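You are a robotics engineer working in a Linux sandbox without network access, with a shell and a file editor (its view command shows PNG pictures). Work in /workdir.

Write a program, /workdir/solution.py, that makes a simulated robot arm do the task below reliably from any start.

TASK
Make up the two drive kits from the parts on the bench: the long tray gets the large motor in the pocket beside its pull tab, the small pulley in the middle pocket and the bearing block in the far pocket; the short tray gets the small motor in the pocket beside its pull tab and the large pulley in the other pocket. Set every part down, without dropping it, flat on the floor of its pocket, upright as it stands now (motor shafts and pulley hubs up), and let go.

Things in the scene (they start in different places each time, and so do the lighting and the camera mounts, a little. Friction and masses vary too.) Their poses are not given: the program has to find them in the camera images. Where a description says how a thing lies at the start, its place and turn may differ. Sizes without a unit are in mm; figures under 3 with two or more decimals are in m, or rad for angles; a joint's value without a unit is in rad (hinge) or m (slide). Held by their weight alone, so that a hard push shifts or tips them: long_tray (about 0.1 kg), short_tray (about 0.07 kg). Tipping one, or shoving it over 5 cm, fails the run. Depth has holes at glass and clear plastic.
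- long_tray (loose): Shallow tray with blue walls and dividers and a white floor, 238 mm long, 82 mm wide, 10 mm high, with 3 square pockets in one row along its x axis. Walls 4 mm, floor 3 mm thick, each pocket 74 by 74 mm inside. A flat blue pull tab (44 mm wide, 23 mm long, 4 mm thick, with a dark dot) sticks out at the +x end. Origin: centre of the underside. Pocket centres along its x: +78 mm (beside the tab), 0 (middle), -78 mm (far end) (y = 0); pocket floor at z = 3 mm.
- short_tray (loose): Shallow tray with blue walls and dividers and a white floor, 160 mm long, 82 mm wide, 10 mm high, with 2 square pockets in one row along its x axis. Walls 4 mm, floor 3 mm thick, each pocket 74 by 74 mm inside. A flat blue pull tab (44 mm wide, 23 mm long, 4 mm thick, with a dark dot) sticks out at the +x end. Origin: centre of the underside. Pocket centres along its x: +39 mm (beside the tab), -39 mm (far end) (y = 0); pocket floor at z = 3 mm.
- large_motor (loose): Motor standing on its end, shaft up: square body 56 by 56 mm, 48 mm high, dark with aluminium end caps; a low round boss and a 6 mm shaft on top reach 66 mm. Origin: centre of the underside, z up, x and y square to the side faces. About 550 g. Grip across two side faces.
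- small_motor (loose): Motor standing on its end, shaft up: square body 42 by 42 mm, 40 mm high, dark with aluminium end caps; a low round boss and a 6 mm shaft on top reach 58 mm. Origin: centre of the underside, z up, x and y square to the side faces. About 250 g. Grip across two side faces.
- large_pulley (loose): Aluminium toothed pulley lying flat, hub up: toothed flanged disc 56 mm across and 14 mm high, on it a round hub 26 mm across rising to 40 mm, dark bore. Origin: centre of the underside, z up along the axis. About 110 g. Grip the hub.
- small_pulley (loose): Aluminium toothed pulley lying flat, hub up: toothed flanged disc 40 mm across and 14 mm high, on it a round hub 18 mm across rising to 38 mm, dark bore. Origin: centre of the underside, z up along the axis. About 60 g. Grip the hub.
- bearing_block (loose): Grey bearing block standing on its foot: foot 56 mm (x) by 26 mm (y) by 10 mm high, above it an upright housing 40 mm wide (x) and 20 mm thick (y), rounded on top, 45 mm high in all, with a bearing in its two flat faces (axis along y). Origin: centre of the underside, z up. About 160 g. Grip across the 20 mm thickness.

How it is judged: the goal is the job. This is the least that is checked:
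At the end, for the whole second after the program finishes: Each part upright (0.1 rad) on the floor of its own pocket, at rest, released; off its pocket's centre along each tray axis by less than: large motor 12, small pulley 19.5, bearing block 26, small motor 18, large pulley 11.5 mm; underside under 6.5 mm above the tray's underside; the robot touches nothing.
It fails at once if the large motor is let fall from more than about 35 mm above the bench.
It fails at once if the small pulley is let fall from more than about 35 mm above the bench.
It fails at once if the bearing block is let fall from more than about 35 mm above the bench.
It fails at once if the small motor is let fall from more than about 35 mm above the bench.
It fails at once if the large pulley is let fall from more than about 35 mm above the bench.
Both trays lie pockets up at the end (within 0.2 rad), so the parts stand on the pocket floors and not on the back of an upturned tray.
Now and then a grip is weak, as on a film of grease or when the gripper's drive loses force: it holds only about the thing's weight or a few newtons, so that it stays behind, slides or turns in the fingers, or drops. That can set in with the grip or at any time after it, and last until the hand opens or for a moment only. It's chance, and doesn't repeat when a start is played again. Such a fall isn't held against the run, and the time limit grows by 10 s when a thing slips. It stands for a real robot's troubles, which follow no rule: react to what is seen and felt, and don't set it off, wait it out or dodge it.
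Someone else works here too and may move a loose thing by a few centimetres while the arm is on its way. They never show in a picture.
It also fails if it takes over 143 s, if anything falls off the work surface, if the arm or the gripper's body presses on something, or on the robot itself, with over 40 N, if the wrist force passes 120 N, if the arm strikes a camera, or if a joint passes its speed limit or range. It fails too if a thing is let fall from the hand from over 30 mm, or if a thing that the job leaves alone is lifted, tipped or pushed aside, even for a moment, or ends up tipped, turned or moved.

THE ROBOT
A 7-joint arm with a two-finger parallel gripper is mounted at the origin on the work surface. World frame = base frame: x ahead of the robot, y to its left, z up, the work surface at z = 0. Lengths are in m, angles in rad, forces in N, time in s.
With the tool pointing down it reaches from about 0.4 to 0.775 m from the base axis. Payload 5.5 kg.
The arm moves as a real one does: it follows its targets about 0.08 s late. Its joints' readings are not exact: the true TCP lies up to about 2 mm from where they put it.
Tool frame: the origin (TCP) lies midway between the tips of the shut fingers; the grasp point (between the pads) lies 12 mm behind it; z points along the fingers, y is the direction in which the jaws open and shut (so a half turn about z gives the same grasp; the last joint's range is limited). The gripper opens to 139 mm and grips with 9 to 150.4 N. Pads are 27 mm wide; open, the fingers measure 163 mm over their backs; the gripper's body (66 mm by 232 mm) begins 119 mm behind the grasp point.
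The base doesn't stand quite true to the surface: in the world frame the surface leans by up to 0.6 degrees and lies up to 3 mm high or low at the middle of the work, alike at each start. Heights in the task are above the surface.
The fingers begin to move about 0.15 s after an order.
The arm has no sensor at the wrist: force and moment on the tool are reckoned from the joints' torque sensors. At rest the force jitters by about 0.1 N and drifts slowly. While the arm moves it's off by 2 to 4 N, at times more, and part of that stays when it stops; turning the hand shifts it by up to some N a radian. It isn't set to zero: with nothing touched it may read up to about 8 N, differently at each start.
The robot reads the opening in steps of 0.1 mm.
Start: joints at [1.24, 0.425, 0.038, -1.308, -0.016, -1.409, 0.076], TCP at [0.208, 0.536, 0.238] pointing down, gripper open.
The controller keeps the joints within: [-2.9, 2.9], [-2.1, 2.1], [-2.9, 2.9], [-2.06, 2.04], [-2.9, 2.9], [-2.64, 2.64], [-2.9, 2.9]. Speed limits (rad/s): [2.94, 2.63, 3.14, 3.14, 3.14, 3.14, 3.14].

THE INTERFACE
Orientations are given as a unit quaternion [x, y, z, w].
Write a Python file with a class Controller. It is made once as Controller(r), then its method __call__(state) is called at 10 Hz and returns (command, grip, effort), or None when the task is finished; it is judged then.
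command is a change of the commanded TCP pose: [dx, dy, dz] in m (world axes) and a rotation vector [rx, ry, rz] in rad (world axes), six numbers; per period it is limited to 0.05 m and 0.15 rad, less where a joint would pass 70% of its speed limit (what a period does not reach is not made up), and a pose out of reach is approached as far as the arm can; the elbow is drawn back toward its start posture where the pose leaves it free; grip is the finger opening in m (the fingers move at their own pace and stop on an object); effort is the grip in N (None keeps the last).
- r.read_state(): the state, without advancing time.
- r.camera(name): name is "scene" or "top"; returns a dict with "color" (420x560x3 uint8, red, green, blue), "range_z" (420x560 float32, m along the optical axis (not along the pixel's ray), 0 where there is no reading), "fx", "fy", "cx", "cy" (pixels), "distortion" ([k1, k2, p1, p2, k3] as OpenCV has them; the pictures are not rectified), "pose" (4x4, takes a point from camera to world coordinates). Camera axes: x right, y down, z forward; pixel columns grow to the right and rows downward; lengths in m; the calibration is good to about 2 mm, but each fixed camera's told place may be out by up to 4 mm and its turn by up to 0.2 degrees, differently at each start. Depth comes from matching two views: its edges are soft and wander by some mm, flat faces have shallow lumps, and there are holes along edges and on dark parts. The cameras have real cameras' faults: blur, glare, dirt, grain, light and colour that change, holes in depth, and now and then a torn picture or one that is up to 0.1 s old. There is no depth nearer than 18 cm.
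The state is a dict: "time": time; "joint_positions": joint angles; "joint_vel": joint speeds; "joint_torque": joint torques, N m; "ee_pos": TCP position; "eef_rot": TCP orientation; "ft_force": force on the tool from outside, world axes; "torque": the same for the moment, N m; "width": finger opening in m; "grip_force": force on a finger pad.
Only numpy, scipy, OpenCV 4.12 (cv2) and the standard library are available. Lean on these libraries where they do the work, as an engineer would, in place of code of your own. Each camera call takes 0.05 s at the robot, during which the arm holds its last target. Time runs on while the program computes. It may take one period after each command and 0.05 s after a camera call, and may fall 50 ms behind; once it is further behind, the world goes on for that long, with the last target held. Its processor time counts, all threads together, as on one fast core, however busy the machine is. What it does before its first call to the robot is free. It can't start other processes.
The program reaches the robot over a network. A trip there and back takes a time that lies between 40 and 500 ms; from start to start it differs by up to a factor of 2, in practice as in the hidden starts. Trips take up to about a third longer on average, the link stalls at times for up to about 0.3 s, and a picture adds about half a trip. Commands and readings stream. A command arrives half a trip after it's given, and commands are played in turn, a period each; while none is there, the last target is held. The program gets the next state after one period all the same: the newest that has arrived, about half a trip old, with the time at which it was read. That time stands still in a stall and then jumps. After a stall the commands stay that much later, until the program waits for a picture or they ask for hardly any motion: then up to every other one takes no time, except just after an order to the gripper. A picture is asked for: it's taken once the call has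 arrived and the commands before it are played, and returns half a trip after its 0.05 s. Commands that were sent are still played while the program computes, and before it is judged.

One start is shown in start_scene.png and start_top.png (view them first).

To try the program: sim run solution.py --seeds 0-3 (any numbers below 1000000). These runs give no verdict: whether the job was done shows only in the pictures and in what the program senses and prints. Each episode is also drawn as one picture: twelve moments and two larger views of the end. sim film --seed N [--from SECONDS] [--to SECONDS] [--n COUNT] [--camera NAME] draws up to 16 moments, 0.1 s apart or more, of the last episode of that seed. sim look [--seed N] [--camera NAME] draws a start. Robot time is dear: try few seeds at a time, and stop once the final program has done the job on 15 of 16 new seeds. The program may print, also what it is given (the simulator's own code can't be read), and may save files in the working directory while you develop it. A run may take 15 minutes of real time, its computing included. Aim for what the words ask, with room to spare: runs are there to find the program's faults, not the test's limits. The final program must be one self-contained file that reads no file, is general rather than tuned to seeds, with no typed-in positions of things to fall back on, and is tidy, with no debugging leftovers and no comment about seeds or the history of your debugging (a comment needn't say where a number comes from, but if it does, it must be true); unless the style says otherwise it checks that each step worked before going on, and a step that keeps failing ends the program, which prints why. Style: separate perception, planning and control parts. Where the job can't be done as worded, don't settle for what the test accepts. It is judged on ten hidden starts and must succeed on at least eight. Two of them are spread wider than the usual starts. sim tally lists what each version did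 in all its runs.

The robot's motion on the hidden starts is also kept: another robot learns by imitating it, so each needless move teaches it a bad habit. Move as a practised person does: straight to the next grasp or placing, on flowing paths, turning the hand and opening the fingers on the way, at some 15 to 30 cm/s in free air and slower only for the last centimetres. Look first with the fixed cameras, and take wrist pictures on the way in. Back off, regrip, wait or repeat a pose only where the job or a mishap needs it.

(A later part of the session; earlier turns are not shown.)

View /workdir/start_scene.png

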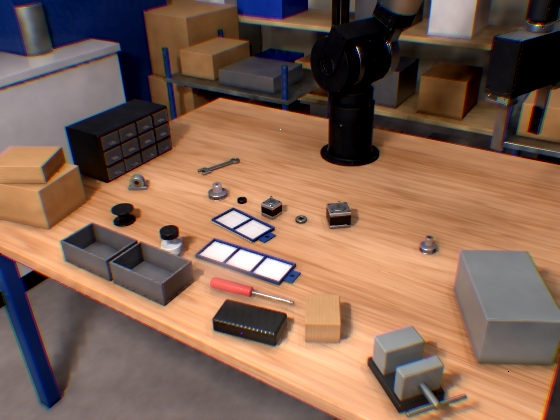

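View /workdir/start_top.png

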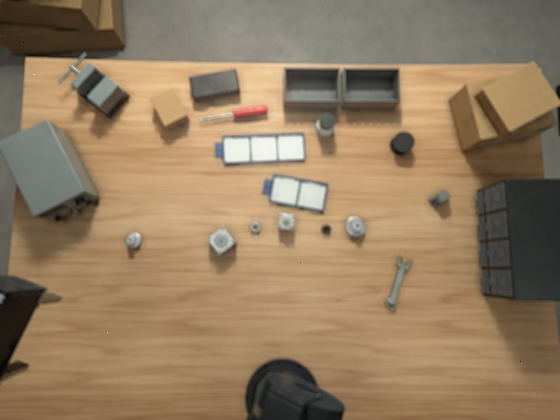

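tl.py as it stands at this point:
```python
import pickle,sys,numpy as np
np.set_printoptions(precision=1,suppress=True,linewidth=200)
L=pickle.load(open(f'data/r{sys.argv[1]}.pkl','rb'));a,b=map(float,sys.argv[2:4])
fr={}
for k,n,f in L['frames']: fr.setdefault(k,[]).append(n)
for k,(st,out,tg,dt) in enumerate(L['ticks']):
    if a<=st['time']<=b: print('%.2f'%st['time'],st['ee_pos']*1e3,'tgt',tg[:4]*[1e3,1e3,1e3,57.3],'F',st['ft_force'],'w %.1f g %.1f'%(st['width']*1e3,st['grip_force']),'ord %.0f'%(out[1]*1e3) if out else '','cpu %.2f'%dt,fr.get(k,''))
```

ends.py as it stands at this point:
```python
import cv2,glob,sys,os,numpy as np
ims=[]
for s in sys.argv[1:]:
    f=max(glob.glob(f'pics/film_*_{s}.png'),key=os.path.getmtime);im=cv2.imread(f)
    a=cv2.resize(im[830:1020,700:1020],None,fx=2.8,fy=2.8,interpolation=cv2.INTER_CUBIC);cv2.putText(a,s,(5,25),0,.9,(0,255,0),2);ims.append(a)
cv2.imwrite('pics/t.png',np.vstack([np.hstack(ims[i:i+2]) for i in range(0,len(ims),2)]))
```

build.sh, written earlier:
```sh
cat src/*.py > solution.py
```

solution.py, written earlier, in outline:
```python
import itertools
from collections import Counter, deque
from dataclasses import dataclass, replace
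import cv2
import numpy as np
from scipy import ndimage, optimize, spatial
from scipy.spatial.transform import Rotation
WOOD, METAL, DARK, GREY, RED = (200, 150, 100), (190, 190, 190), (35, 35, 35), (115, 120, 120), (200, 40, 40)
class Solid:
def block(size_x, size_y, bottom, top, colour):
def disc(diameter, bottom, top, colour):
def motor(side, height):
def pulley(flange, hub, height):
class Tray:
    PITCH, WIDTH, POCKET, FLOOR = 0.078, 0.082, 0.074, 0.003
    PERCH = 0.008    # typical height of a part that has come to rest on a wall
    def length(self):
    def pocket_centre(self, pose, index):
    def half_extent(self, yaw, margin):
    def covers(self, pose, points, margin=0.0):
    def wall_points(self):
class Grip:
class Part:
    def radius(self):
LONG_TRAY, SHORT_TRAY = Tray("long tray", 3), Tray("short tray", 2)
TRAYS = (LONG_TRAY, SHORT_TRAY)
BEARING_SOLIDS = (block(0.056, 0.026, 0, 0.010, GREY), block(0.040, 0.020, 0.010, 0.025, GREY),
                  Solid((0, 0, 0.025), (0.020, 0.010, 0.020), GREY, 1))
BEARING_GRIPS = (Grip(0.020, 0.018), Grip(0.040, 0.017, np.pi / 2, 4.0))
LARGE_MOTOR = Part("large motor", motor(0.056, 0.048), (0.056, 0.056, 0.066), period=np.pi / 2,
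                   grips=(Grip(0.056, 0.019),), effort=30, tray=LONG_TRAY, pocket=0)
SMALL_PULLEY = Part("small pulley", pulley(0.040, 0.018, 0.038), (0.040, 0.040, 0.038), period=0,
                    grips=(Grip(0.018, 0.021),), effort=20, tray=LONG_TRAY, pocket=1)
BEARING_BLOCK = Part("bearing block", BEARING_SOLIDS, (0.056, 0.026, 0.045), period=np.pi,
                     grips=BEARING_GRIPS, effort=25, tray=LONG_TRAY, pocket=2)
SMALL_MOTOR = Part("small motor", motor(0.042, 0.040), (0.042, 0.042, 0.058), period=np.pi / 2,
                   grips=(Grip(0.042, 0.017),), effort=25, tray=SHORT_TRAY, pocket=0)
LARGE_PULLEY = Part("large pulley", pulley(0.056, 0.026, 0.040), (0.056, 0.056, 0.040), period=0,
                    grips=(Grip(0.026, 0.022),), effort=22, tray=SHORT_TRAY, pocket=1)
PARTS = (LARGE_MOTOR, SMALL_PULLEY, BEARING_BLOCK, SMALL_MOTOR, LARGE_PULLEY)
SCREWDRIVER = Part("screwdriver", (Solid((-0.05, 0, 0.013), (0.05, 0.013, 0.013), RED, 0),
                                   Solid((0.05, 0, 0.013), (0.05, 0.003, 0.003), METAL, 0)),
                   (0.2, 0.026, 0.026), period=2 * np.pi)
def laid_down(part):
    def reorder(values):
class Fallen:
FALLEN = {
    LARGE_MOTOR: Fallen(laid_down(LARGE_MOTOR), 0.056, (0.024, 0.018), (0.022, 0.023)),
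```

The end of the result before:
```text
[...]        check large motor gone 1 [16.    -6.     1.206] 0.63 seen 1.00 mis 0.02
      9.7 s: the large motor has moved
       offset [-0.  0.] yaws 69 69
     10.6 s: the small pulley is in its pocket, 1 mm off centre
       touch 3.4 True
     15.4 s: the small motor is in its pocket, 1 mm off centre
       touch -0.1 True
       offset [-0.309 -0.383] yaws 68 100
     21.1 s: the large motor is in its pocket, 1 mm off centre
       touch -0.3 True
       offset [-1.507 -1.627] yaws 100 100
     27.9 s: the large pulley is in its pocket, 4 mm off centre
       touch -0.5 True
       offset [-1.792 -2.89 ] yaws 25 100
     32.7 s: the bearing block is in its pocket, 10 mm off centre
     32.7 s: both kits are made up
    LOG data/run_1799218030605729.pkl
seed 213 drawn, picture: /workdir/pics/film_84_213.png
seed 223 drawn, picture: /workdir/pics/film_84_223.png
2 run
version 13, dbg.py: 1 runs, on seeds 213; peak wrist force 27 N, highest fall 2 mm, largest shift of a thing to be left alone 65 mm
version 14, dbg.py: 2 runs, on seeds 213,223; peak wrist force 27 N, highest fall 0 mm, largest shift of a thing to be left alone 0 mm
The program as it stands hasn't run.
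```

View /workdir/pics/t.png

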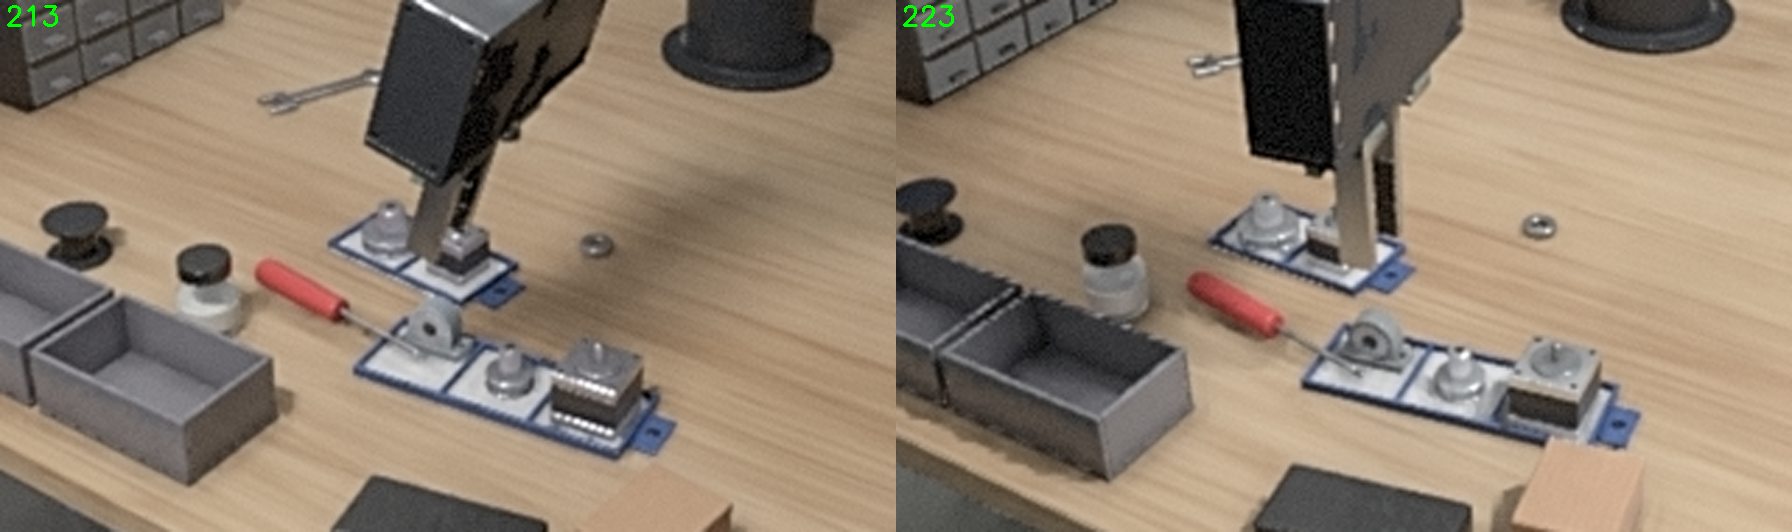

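```bash
cd /workdir && python3 tl.py 213 32.5 36.3; cat > t15.py <<'E'
import pickle,sys
from solution import *
L=pickle.load(open('data/r213.pkl','rb'));F=L['frames']
w=World({'top':[f for _,n,f in F[:5] if n=='top'],'scene':[f for _,n,f in F[:5] if n=='scene']})
fs=[f for _,n,f in F if n=='scene'][-3:];v=w.view('scene',fs);k=w.pocket(BEARING_BLOCK)
c=v.camera.project(at_height(k[:2],.015)).astype(int)
im=v.colour[c[1]-40:c[1]+40,c[0]-50:c[0]+50];im=(im*220/np.percentile(im,95)).clip(0,255).astype('u1')
cv2.imwrite('pics/t.png',cv2.resize(im[:,:,::-1],None,fx=9,fy=9,interpolation=cv2.INTER_CUBIC))
E
python3 t15.py
```

View /workdir/pics/t.png

```text
32.59 [ 572.8 -239.4   77.3] tgt [ 589.8 -186.3   75.5   80. ] F [ 3.2 -0.7 -3.9] w 20.0 g 24.9 ord 0 cpu 0.00 
32.69 [ 581.2 -214.3   77. ] tgt [ 598.1 -161.2   75.3   81.7] F [ 0.6 -0.3 -4.2] w 20.0 g 24.9 ord 0 cpu 0.00 
32.79 [ 588.8 -189.2   76.5] tgt [ 606.3 -136.1   75.    83.5] F [ 2.4 -0.5 -3.4] w 20.0 g 24.9 ord 0 cpu 0.00 
32.89 [ 596.6 -164.    76.8] tgt [ 614.6 -111.    74.7   85.2] F [ 1.  -0.3 -3.8] w 20.0 g 24.9 ord 0 cpu 0.00 
32.99 [ 605.3 -139.    77.3] tgt [622.8 -85.9  74.5  86.9] F [ 1.3 -2.6 -3.7] w 20.0 g 24.9 ord 0 cpu 0.00 
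33.09 [ 613.5 -113.8   77.1] tgt [631.1 -60.8  74.2  88.7] F [ 2.9 -1.  -2.9] w 20.0 g 24.9 ord 0 cpu 0.00 
33.19 [621.6 -88.7  76.8] tgt [639.3 -35.7  73.9  90.4] F [ 2.5 -2.3 -4.3] w 20.0 g 24.9 ord 0 cpu 0.00 
33.29 [629.8 -63.7  76.5] tgt [647.5 -10.6  73.5  92.2] F [ 1.8 -1.8 -3.3] w 20.0 g 13.7 ord 0 cpu 0.00 
33.39 [638.1 -38.7  76.2] tgt [655.7  14.1  72.1  93.9] F [ 1.8 -1.4 -3.2] w 20.0 g 25.0 ord 0 cpu 0.00 
33.49 [646.5 -13.9  75.2] tgt [662.2  33.8  69.4  95.3] F [ 2.1 -0.3 -3.6] w 20.0 g 25.0 ord 0 cpu 0.00 
33.59 [654.6  10.6  73.4] tgt [666.1  45.9  62.   96.1] F [ 2.2 -0.  -3.7] w 20.0 g 25.0 ord 0 cpu 0.00 
33.69 [661.4  31.9  70.1] tgt [667.3  49.5  52.8  96.3] F [ 2.7  0.9 -1.8] w 20.0 g 25.0 ord 0 cpu 0.00 
33.79 [665.2  45.4  63.6] tgt [667.4  49.8  50.4  96.4] F [ 2.   0.6 -2.2] w 20.0 g 25.0 ord 0 cpu 0.03 ['scene']
34.01 [666.2  50.2  51. ] tgt [667.5  50.1  48.1  96.4] F [ 1.  -0.9 -1.6] w 20.0 g 25.0 ord 0 cpu 0.02 
34.11 [667.8  49.2  51.3] tgt [667.6  50.3  45.7  96.4] F [ 1.7 -0.3 -2.2] w 20.0 g 25.0 ord 0 cpu 0.00 
34.21 [668.7  48.7  50.9] tgt [667.6  50.5  43.3  96.4] F [ 0.8 -1.3 -2.9] w 20.0 g 25.0 ord 0 cpu 0.00 
34.31 [668.7  49.5  48.4] tgt [667.7  50.6  41.   96.4] F [ 0.7 -1.2 -2.6] w 20.0 g 25.0 ord 0 cpu 0.00 
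34.41 [668.2  50.2  45.1] tgt [667.7  50.7  38.6  96.4] F [ 1.7 -1.1 -2.7] w 20.0 g 25.0 ord 0 cpu 0.00 
34.51 [668.   50.7  42.1] tgt [667.7  50.7  36.2  96.4] F [ 2.2 -1.5 -2.7] w 20.0 g 25.0 ord 0 cpu 0.00 
34.61 [667.9  50.9  39.6] tgt [667.7  50.8  33.9  96.4] F [ 1.  -1.4 -1.7] w 20.0 g 25.0 ord 0 cpu 0.00 
34.71 [668.   51.   37.3] tgt [667.7  50.8  31.5  96.4] F [ 1.1 -1.1 -2.4] w 20.0 g 25.0 ord 0 cpu 0.00 
34.81 [668.   51.1  35. ] tgt [667.8  50.8  29.1  96.4] F [ 0.9 -1.3 -2.5] w 20.0 g 25.0 ord 0 cpu 0.00 
34.91 [668.   51.1  32.6] tgt [667.8  50.9  27.1  96.4] F [ 1.1 -0.8 -3.5] w 20.0 g 25.0 ord 0 cpu 0.00 
35.01 [668.   51.2  30.2] tgt [667.8  50.9  26.4  96.4] F [ 1.1 -0.6 -2.1] w 20.0 g 25.0 ord 0 cpu 0.00 
35.11 [668.1  51.1  28.3] tgt [667.8  50.9  28.8  96.4] F [-0.5  4.3 15.8] w 19.8 g 25.0 ord 36 cpu 0.00 
35.21 [668.3  50.9  28. ] tgt [667.8  50.9  28.8  96.4] F [ 0.   3.9 14.8] w 20.0 g 25.0 ord 36 cpu 0.00 
35.31 [668.3  50.8  28.1] tgt [667.8  50.9  28.8  96.4] F [ 1.5 -0.3  3.8] w 20.0 g 25.0 ord 36 cpu 0.00 
35.41 [667.6  51.1  28.1] tgt [667.8  50.9  32.1  96.4] F [ 0.6 -0.1  0.1] w 32.5 g 0.0 ord 36 cpu 0.00 
35.51 [667.6  51.1  28.5] tgt [667.8  50.9  42.   96.4] F [ 1.3 -0.9 -0.6] w 35.4 g 0.0 ord 36 cpu 0.00 
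35.61 [667.   50.9  30.5] tgt [667.8  50.9  58.3  96.4] F [ 1.5 -0.6 -3.1] w 35.8 g 0.0 ord 36 cpu 0.00 
35.71 [666.6  50.7  38.6] tgt [667.8  50.9  79.5  96.4] F [ 2.3 -0.4 -5.3] w 35.8 g 0.0 ord 36 cpu 0.00 
35.81 [667.1  50.6  54.8] tgt [667.8  50.9  95.9  96.4] F [ 1.  -1.5 -3.5] w 35.8 g 0.0 ord 36 cpu 0.00 
35.91 [668.   51.4  76.3] tgt [667.8  50.9 105.7  96.4] F [ 1.6 -0.8 -2.1] w 35.8 g 0.0 ord 36 cpu 0.00 
36.01 [669.2  51.7  95.8] tgt [667.8  50.9 109.1  96.4] F [1.4 0.5 0.1] w 35.8 g 0.0 ord 36 cpu 0.00 
36.11 [669.4  51.8 107.4] tgt [667.8  50.9 109.1  96.4] F [ 2.5 -1.1 -0.9] w 35.8 g 0.0 ord 36 cpu 0.00 
36.21 [668.7  51.6 110.7] tgt [667.8  50.9 109.1  96.4] F [ 3.8  0.4 -3.5] w 35.8 g 0.0  cpu 0.34 ['top', 'top', 'scene', 'scene']
```

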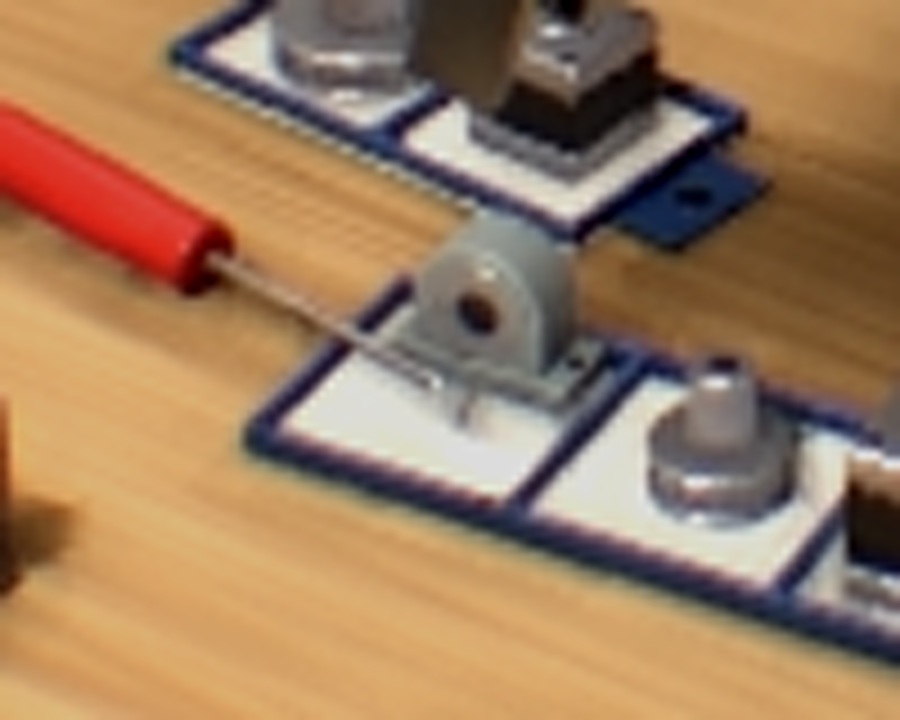

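```bash
cd /workdir && sh build.sh && awk 'length>120' solution.py; python3 -m pyflakes solution.py 2>&1 | head; md5sum solution.py; sim run solution.py --seeds 300-303; python3 ends.py 300 301 302 303
```

View /workdir/pics/t.png

```text
2ccf50a29a1f752f846462d56a19794e  solution.py
seed 300: ran (38.0 s, 1.82 s of it while the program computed)
  peaks (forces smoothed over 0.04 s; joint_speed as a share of its limit): {'wrist_N': 33.33, 'joint_speed': 0.4}; upsets: ['large_motor was moved 15 mm at 3.4 s']
  printed:
      4.4 s: the large motor has moved
     12.9 s: the bearing block is in its pocket, 4 mm off centre
     20.3 s: the small motor is in its pocket, 2 mm off centre
     26.5 s: the large motor is in its pocket, 3 mm off centre
     31.8 s: the small pulley is in its pocket, 2 mm off centre
     36.1 s: the large pulley is in its pocket, 2 mm off centre
     36.1 s: both kits are made up
seed 301: ran (34.73 s, 1.27 s of it while the program computed)
  peaks (forces smoothed over 0.04 s; joint_speed as a share of its limit): {'wrist_N': 25.29, 'joint_speed': 0.26}; upsets: ['large_motor was moved 23 mm at 14.9 s']
  printed:
     10.5 s: the bearing block is in its pocket, 5 mm off centre
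     15.6 s: the large motor has moved
     16.2 s: the small motor is in its pocket, 2 mm off centre
     21.5 s: the small pulley is in its pocket, 7 mm off centre
     27.9 s: the large pulley is in its pocket, 2 mm off centre
     32.8 s: the large motor is in its pocket, 0 mm off centre
     32.8 s: both kits are made up
seed 302: ran (34.43 s, 1.28 s of it while the program computed)
  peaks (forces smoothed over 0.04 s; joint_speed as a share of its limit): {'wrist_N': 31.0, 'joint_speed': 0.39}; upsets: ['large_motor was moved 35 mm at 2.9 s']
  printed:
      4.1 s: the large motor has moved
     10.8 s: the bearing block is in its pocket, 1 mm off centre
     16.4 s: the small pulley is in its pocket, 2 mm off centre
     22.5 s: the small motor is in its pocket, 1 mm off centre
     28.8 s: the large motor is in its pocket, 4 mm off centre
     32.5 s: the large pulley is in its pocket, 2 mm off centre
     32.5 s: both kits are made up
seed 303: ran (36.25 s, 1.28 s of it while the program computed)
  peaks (forces smoothed over 0.04 s; joint_speed as a share of its limit): {'wrist_N': 30.69, 'joint_speed': 0.39}
  printed:
     11.6 s: the small motor is in its pocket, 3 mm off centre
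     16.6 s: the bearing block is in its pocket, 4 mm off centre
     23.5 s: the large pulley is in its pocket, 0 mm off centre
     30.5 s: the small pulley is in its pocket, 1 mm off centre
     34.2 s: the large motor is in its pocket, 0 mm off centre
     34.2 s: both kits are made up
seed 300 drawn, picture: /workdir/pics/film_88_300.png
seed 301 drawn, picture: /workdir/pics/film_88_301.png
seed 302 drawn, picture: /workdir/pics/film_88_302.png
seed 303 drawn, picture: /workdir/pics/film_88_303.png
4 run
```

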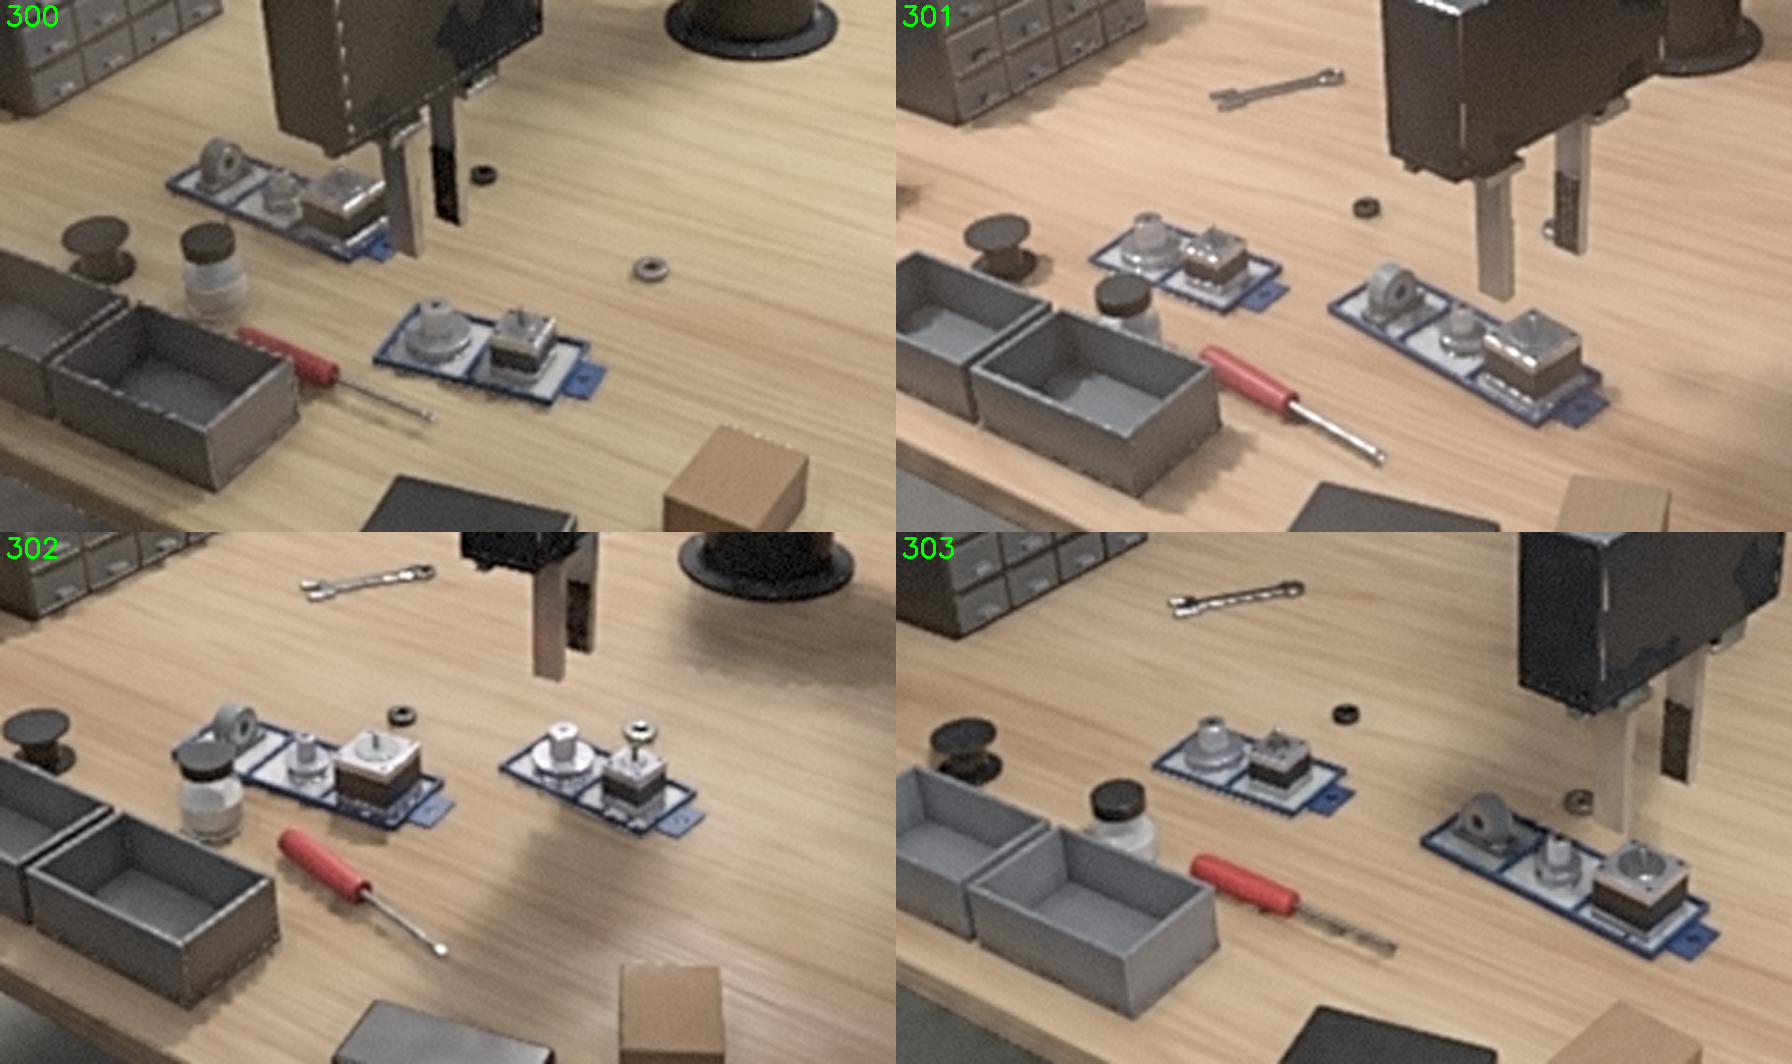

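```bash
cd /workdir && sim run solution.py --seeds 304-307; python3 ends.py 304 305 306 307
```

View /workdir/pics/t.png

```text
seed 304: ran (40.15 s, 1.17 s of it while the program computed)
  peaks (forces smoothed over 0.04 s; joint_speed as a share of its limit): {'wrist_N': 24.35, 'joint_speed': 0.23}
  printed:
     12.5 s: the small pulley is in its pocket, 3 mm off centre
     19.3 s: the bearing block is in its pocket, 3 mm off centre
     25.3 s: the small motor is in its pocket, 3 mm off centre
     25.9 s: large pulley: it slipped in the fingers
     26.5 s: the large pulley is found standing
     34.3 s: the large pulley is in its pocket, 0 mm off centre
     38.2 s: the large motor is in its pocket, 0 mm off centre
     38.2 s: both kits are made up
seed 305: ran (34.9 s, 0.93 s of it while the program computed)
  peaks (forces smoothed over 0.04 s; joint_speed as a share of its limit): {'wrist_N': 23.99, 'joint_speed': 0.41}; upsets: ['large_motor was moved 32 mm at 6.3 s']
  printed:
      8.0 s: the large motor has moved
     11.1 s: the small motor is in its pocket, 4 mm off centre
     17.0 s: the small pulley is in its pocket, 3 mm off centre
     22.9 s: the bearing block is in its pocket, 2 mm off centre
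     28.6 s: the large motor is in its pocket, 1 mm off centre
     33.1 s: the large pulley is in its pocket, 7 mm off centre
     33.1 s: both kits are made up
seed 306: ran (36.78 s, 1.9 s of it while the program computed)
  peaks (forces smoothed over 0.04 s; joint_speed as a share of its limit): {'wrist_N': 20.58, 'joint_speed': 0.31}; upsets: ['large_motor was moved 31 mm at 3.4 s']
  printed:
      5.6 s: the large motor has moved
     11.3 s: the small motor is in its pocket, 1 mm off centre
     16.3 s: the small pulley is in its pocket, 2 mm off centre
     24.0 s: the large pulley is in its pocket, 1 mm off centre
     30.8 s: the bearing block is in its pocket, 0 mm off centre
     34.8 s: the large motor is in its pocket, 1 mm off centre
     34.8 s: both kits are made up
seed 307: ran (35.81 s, 1.21 s of it while the program computed)
  peaks (forces smoothed over 0.04 s; joint_speed as a share of its limit): {'wrist_N': 27.51, 'joint_speed': 0.38}
  printed:
     11.9 s: the small motor is in its pocket, 3 mm off centre
     17.1 s: the bearing block is in its pocket, 5 mm off centre
     22.7 s: the large pulley is in its pocket, 1 mm off centre
     29.8 s: the small pulley is in its pocket, 0 mm off centre
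     33.8 s: the large motor is in its pocket, 3 mm off centre
     33.8 s: both kits are made up
seed 304 drawn, picture: /workdir/pics/film_92_304.png
seed 305 drawn, picture: /workdir/pics/film_92_305.png
seed 306 drawn, picture: /workdir/pics/film_92_306.png
seed 307 drawn, picture: /workdir/pics/film_92_307.png
4 run
```

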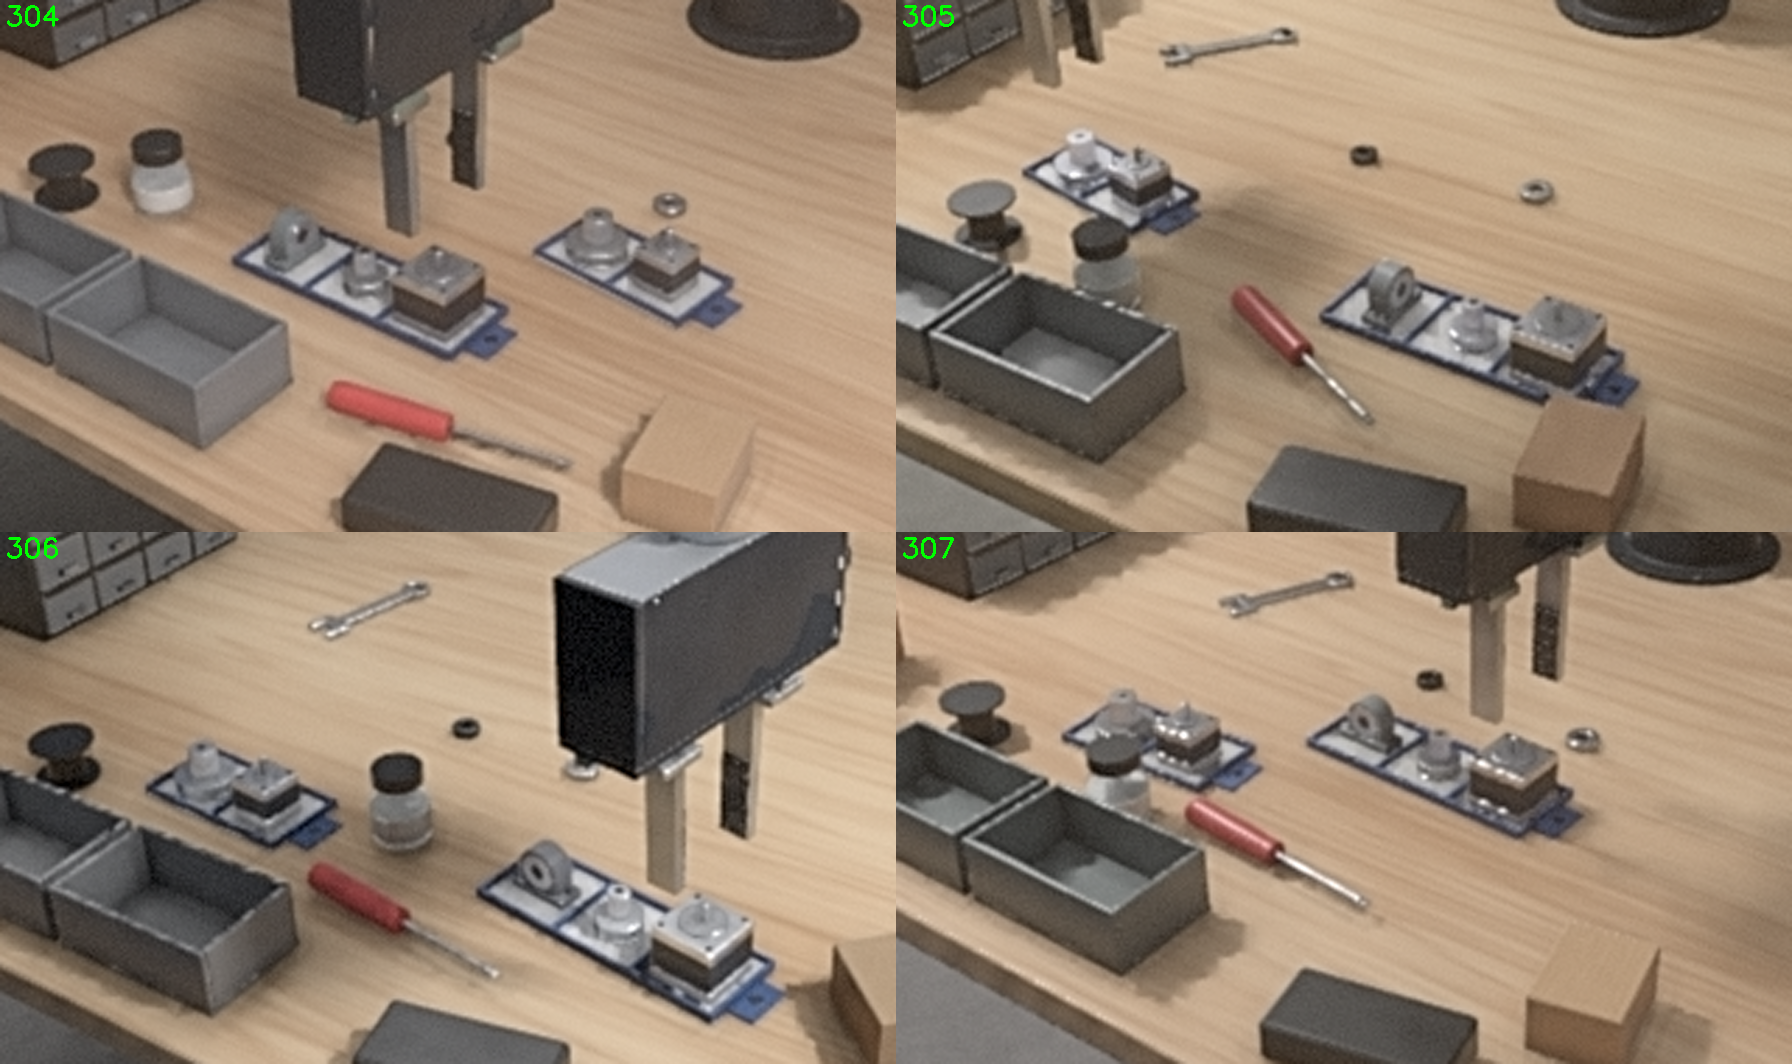

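```bash
cd /workdir && sim run solution.py --seeds 308-311; python3 ends.py 308 309 310 311
```

View /workdir/pics/t.png

```text
seed 308: ran (33.77 s, 1.2 s of it while the program computed)
  peaks (forces smoothed over 0.04 s; joint_speed as a share of its limit): {'wrist_N': 29.51, 'joint_speed': 0.27}; upsets: ['large_motor was moved 21 mm at 2.3 s']
  printed:
      3.6 s: the large motor has moved
     10.4 s: the bearing block is in its pocket, 4 mm off centre
     16.2 s: the small pulley is in its pocket, 1 mm off centre
     22.8 s: the small motor is in its pocket, 1 mm off centre
     28.6 s: the large motor is in its pocket, 1 mm off centre
     31.9 s: the large pulley is in its pocket, 8 mm off centre
     31.9 s: both kits are made up
seed 309: ran (34.58 s, 1.16 s of it while the program computed)
  peaks (forces smoothed over 0.04 s; joint_speed as a share of its limit): {'wrist_N': 30.09, 'joint_speed': 0.35}
  printed:
     10.6 s: the small pulley is in its pocket, 8 mm off centre
     16.8 s: the bearing block is in its pocket, 4 mm off centre
     23.0 s: the small motor is in its pocket, 4 mm off centre
     28.5 s: the large pulley is in its pocket, 0 mm off centre
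     32.6 s: the large motor is in its pocket, 1 mm off centre
     32.6 s: both kits are made up
seed 310: ran (33.76 s, 1.11 s of it while the program computed)
  peaks (forces smoothed over 0.04 s; joint_speed as a share of its limit): {'wrist_N': 27.54, 'joint_speed': 0.25}
  printed:
     10.0 s: the small pulley is in its pocket, 5 mm off centre
     15.6 s: the bearing block is in its pocket, 3 mm off centre
     20.8 s: the large pulley is in its pocket, 1 mm off centre
     26.7 s: the small motor is in its pocket, 0 mm off centre
     31.8 s: the large motor is in its pocket, 6 mm off centre
     31.8 s: both kits are made up
seed 311: ran (33.66 s, 1.61 s of it while the program computed)
  peaks (forces smoothed over 0.04 s; joint_speed as a share of its limit): {'wrist_N': 35.43, 'joint_speed': 0.35}
  printed:
     12.2 s: the small pulley is in its pocket, 0 mm off centre
     23.1 s: the bearing block is in its pocket, 9 mm off centre
     23.1 s: the large motor is in its pocket, 3 mm off centre
     27.9 s: the large pulley is in its pocket, 6 mm off centre
     31.7 s: the small motor is in its pocket, 2 mm off centre
     31.7 s: both kits are made up
seed 308 drawn, picture: /workdir/pics/film_96_308.png
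seed 309 drawn, picture: /workdir/pics/film_96_309.png
seed 310 drawn, picture: /workdir/pics/film_96_310.png
seed 311 drawn, picture: /workdir/pics/film_96_311.png
4 run
```

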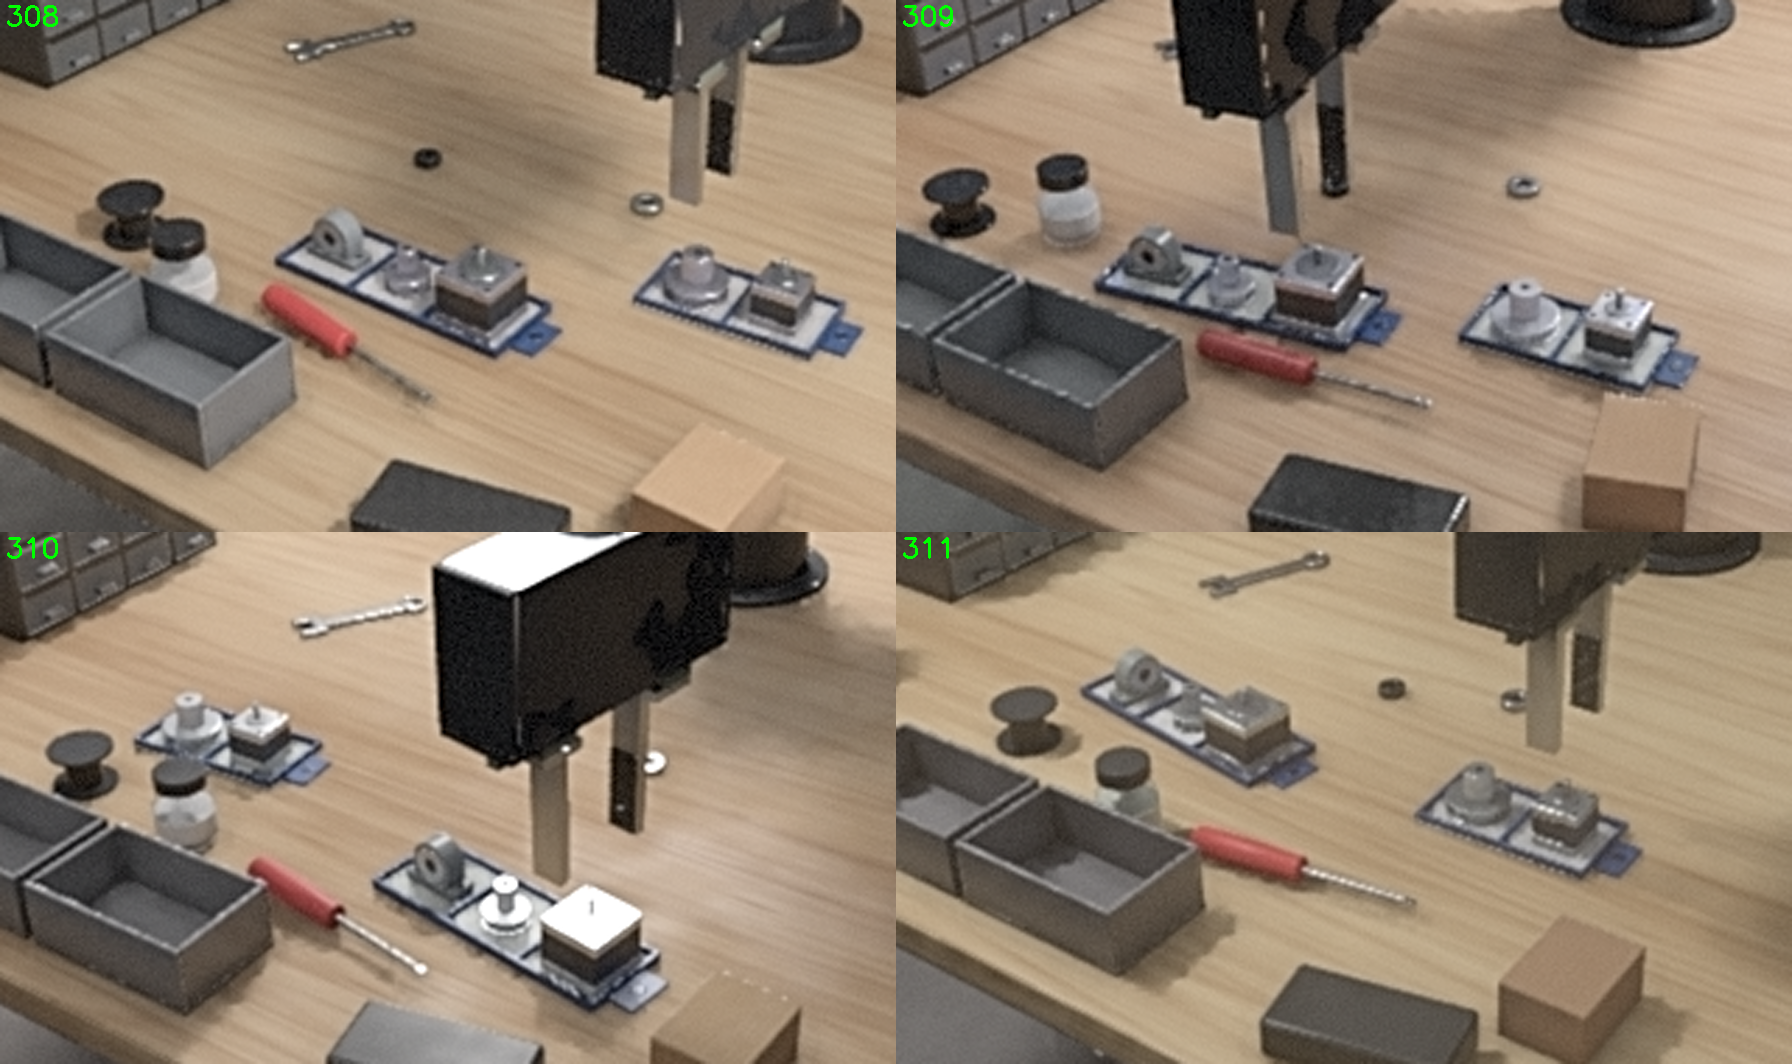

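```bash
cd /workdir && sim run solution.py --seeds 312-315; python3 ends.py 312 313 314 315; sim tally | tail -2; md5sum solution.py
```

View /workdir/pics/t.png

View /workdir/pics/film_96_308.png

```text
seed 312: ran (35.93 s, 1.97 s of it while the program computed)
  peaks (forces smoothed over 0.04 s; joint_speed as a share of its limit): {'wrist_N': 24.82, 'joint_speed': 0.29}; upsets: ['large_motor was moved 31 mm at 3.4 s']
  printed:
      5.0 s: the large motor has moved
     11.3 s: the small pulley is in its pocket, 6 mm off centre
     16.3 s: the bearing block is in its pocket, 3 mm off centre
     23.6 s: the small motor is in its pocket, 1 mm off centre
     30.3 s: the large motor is in its pocket, 7 mm off centre
     34.0 s: the large pulley is in its pocket, 2 mm off centre
     34.0 s: both kits are made up
seed 313: ran (39.68 s, 3.0 s of it while the program computed)
  peaks (forces smoothed over 0.04 s; joint_speed as a share of its limit): {'wrist_N': 33.46, 'joint_speed': 0.3}; upsets: ['large_motor was moved 16 mm at 9.0 s']
  printed:
     10.4 s: the large motor has moved
     11.1 s: the small pulley is in its pocket, 3 mm off centre
     11.8 s: bearing block: it slipped in the fingers
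     12.6 s: the bearing block is found standing
     21.8 s: the bearing block is in its pocket, 10 mm off centre
     27.9 s: the large motor is in its pocket, 4 mm off centre
     33.7 s: the small motor is in its pocket, 4 mm off centre
     37.8 s: the large pulley is in its pocket, 2 mm off centre
     37.8 s: both kits are made up
seed 314: ran (33.02 s, 1.43 s of it while the program computed)
  peaks (forces smoothed over 0.04 s; joint_speed as a share of its limit): {'wrist_N': 31.95, 'joint_speed': 0.27}; upsets: ['large_motor was moved 18 mm at 6.6 s']
  printed:
      9.7 s: the large motor has moved
     10.5 s: the small pulley is in its pocket, 3 mm off centre
     16.1 s: the bearing block is in its pocket, 1 mm off centre
     21.6 s: the large motor is in its pocket, 1 mm off centre
     27.3 s: the small motor is in its pocket, 0 mm off centre
     31.1 s: the large pulley is in its pocket, 1 mm off centre
     31.1 s: both kits are made up
seed 315: ran (37.53 s, 1.9 s of it while the program computed)
  peaks (forces smoothed over 0.04 s; joint_speed as a share of its limit): {'wrist_N': 27.45, 'joint_speed': 0.29}
  printed:
     12.7 s: the small motor is in its pocket, 4 mm off centre
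     18.4 s: the bearing block is in its pocket, 5 mm off centre
     23.6 s: the small pulley is in its pocket, 2 mm off centre
     30.6 s: the large pulley is in its pocket, 6 mm off centre
     35.5 s: the large motor is in its pocket, 2 mm off centre
     35.5 s: both kits are made up
seed 312 drawn, picture: /workdir/pics/film_100_312.png
seed 313 drawn, picture: /workdir/pics/film_100_313.png
seed 314 drawn, picture: /workdir/pics/film_100_314.png
seed 315 drawn, picture: /workdir/pics/film_100_315.png
4 run
version 14, dbg.py: 2 runs, on seeds 213,223; peak wrist force 27 N, highest fall 0 mm, largest shift of a thing to be left alone 0 mm
version 15, solution.py as it stands: 16 runs, on seeds 300-315; peak wrist force 35 N, highest fall 0 mm, largest shift of a thing to be left alone 0 mm
2ccf50a29a1f752f846462d56a19794e  solution.py
```

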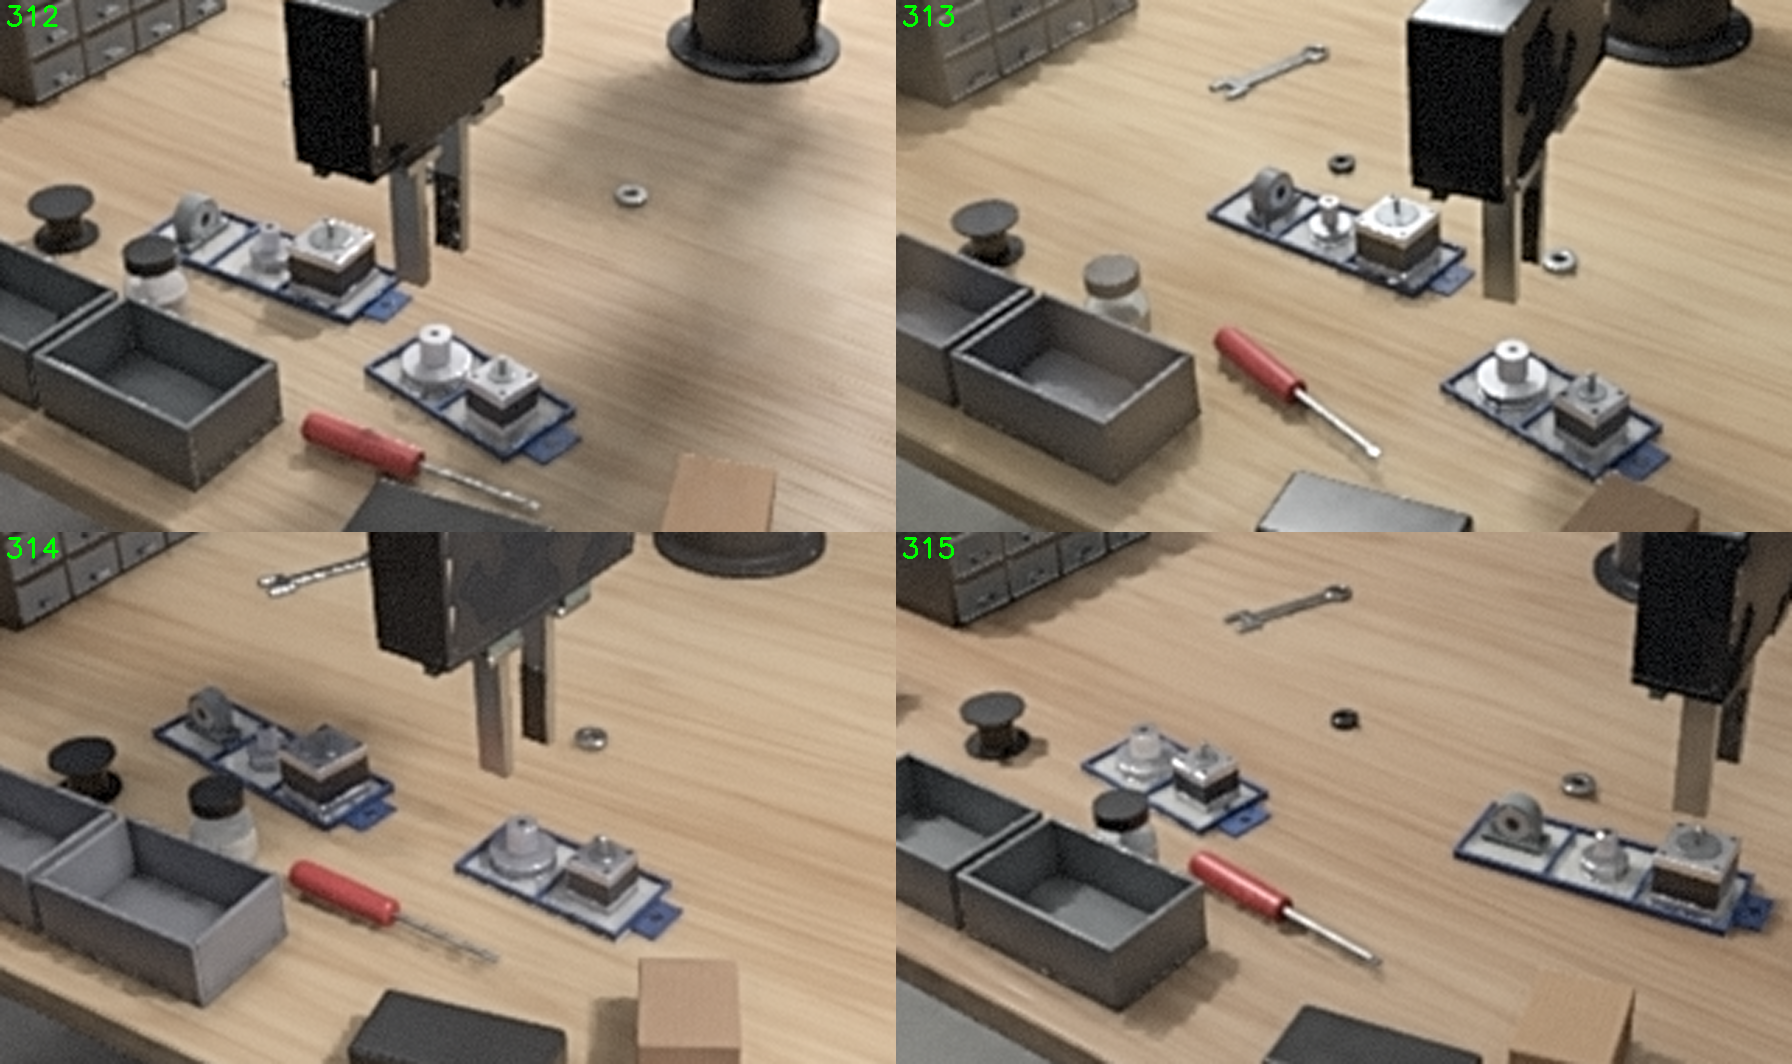

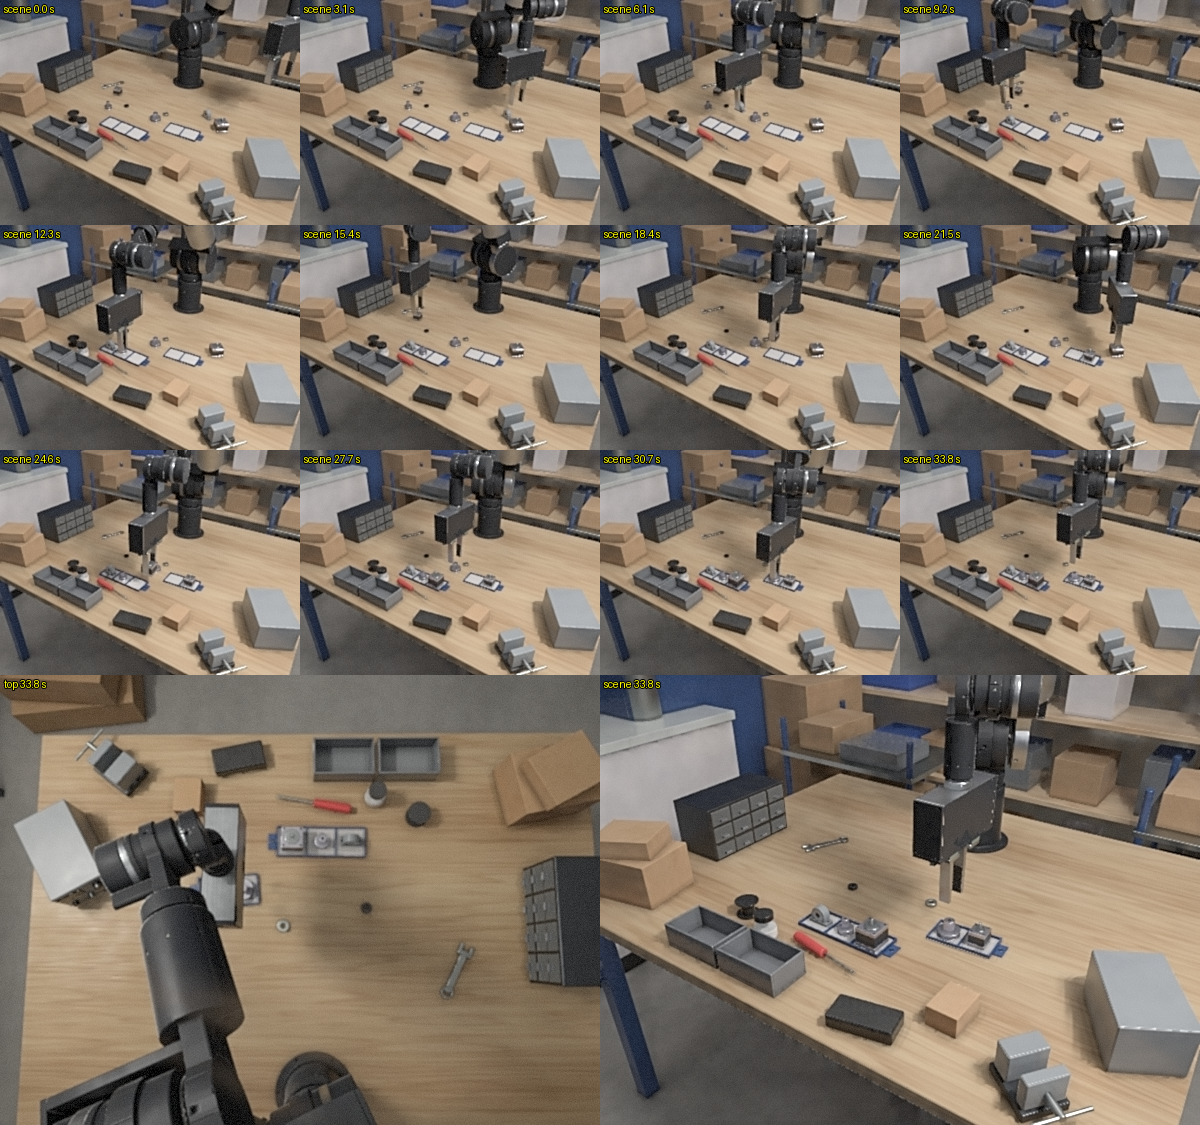

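```bash
cd /workdir && grep -niE "seed|debug|open\(|pickle|TODO:|time\.time" solution.py; grep -n "^import\|^from" solution.py; awk 'length>120' solution.py | wc -l; python3 - <<'E'
import ast,re
s=open('solution.py').read();t=ast.parse(s)
names=[n.name for n in ast.walk(t) if isinstance(n,(ast.FunctionDef,ast.ClassDef))]
print('unused:',[n for n in names if len(re.findall(r'\b'+n+r'\b',s))<2])
E
sim tally | tail -1
```

```text
1338:            while self.todo:
1339:                while self.todo:
6:import itertools
7:from collections import Counter, deque
8:from dataclasses import dataclass, replace
10:import cv2
11:import numpy as np
12:from scipy import ndimage, optimize, spatial
13:from scipy.spatial.transform import Rotation
0
unused: ['Controller', '__call__']
version 15, solution.py as it stands: 16 runs, on seeds 300-315; peak wrist force 35 N, highest fall 0 mm, largest shift of a thing to be left alone 0 mm
```

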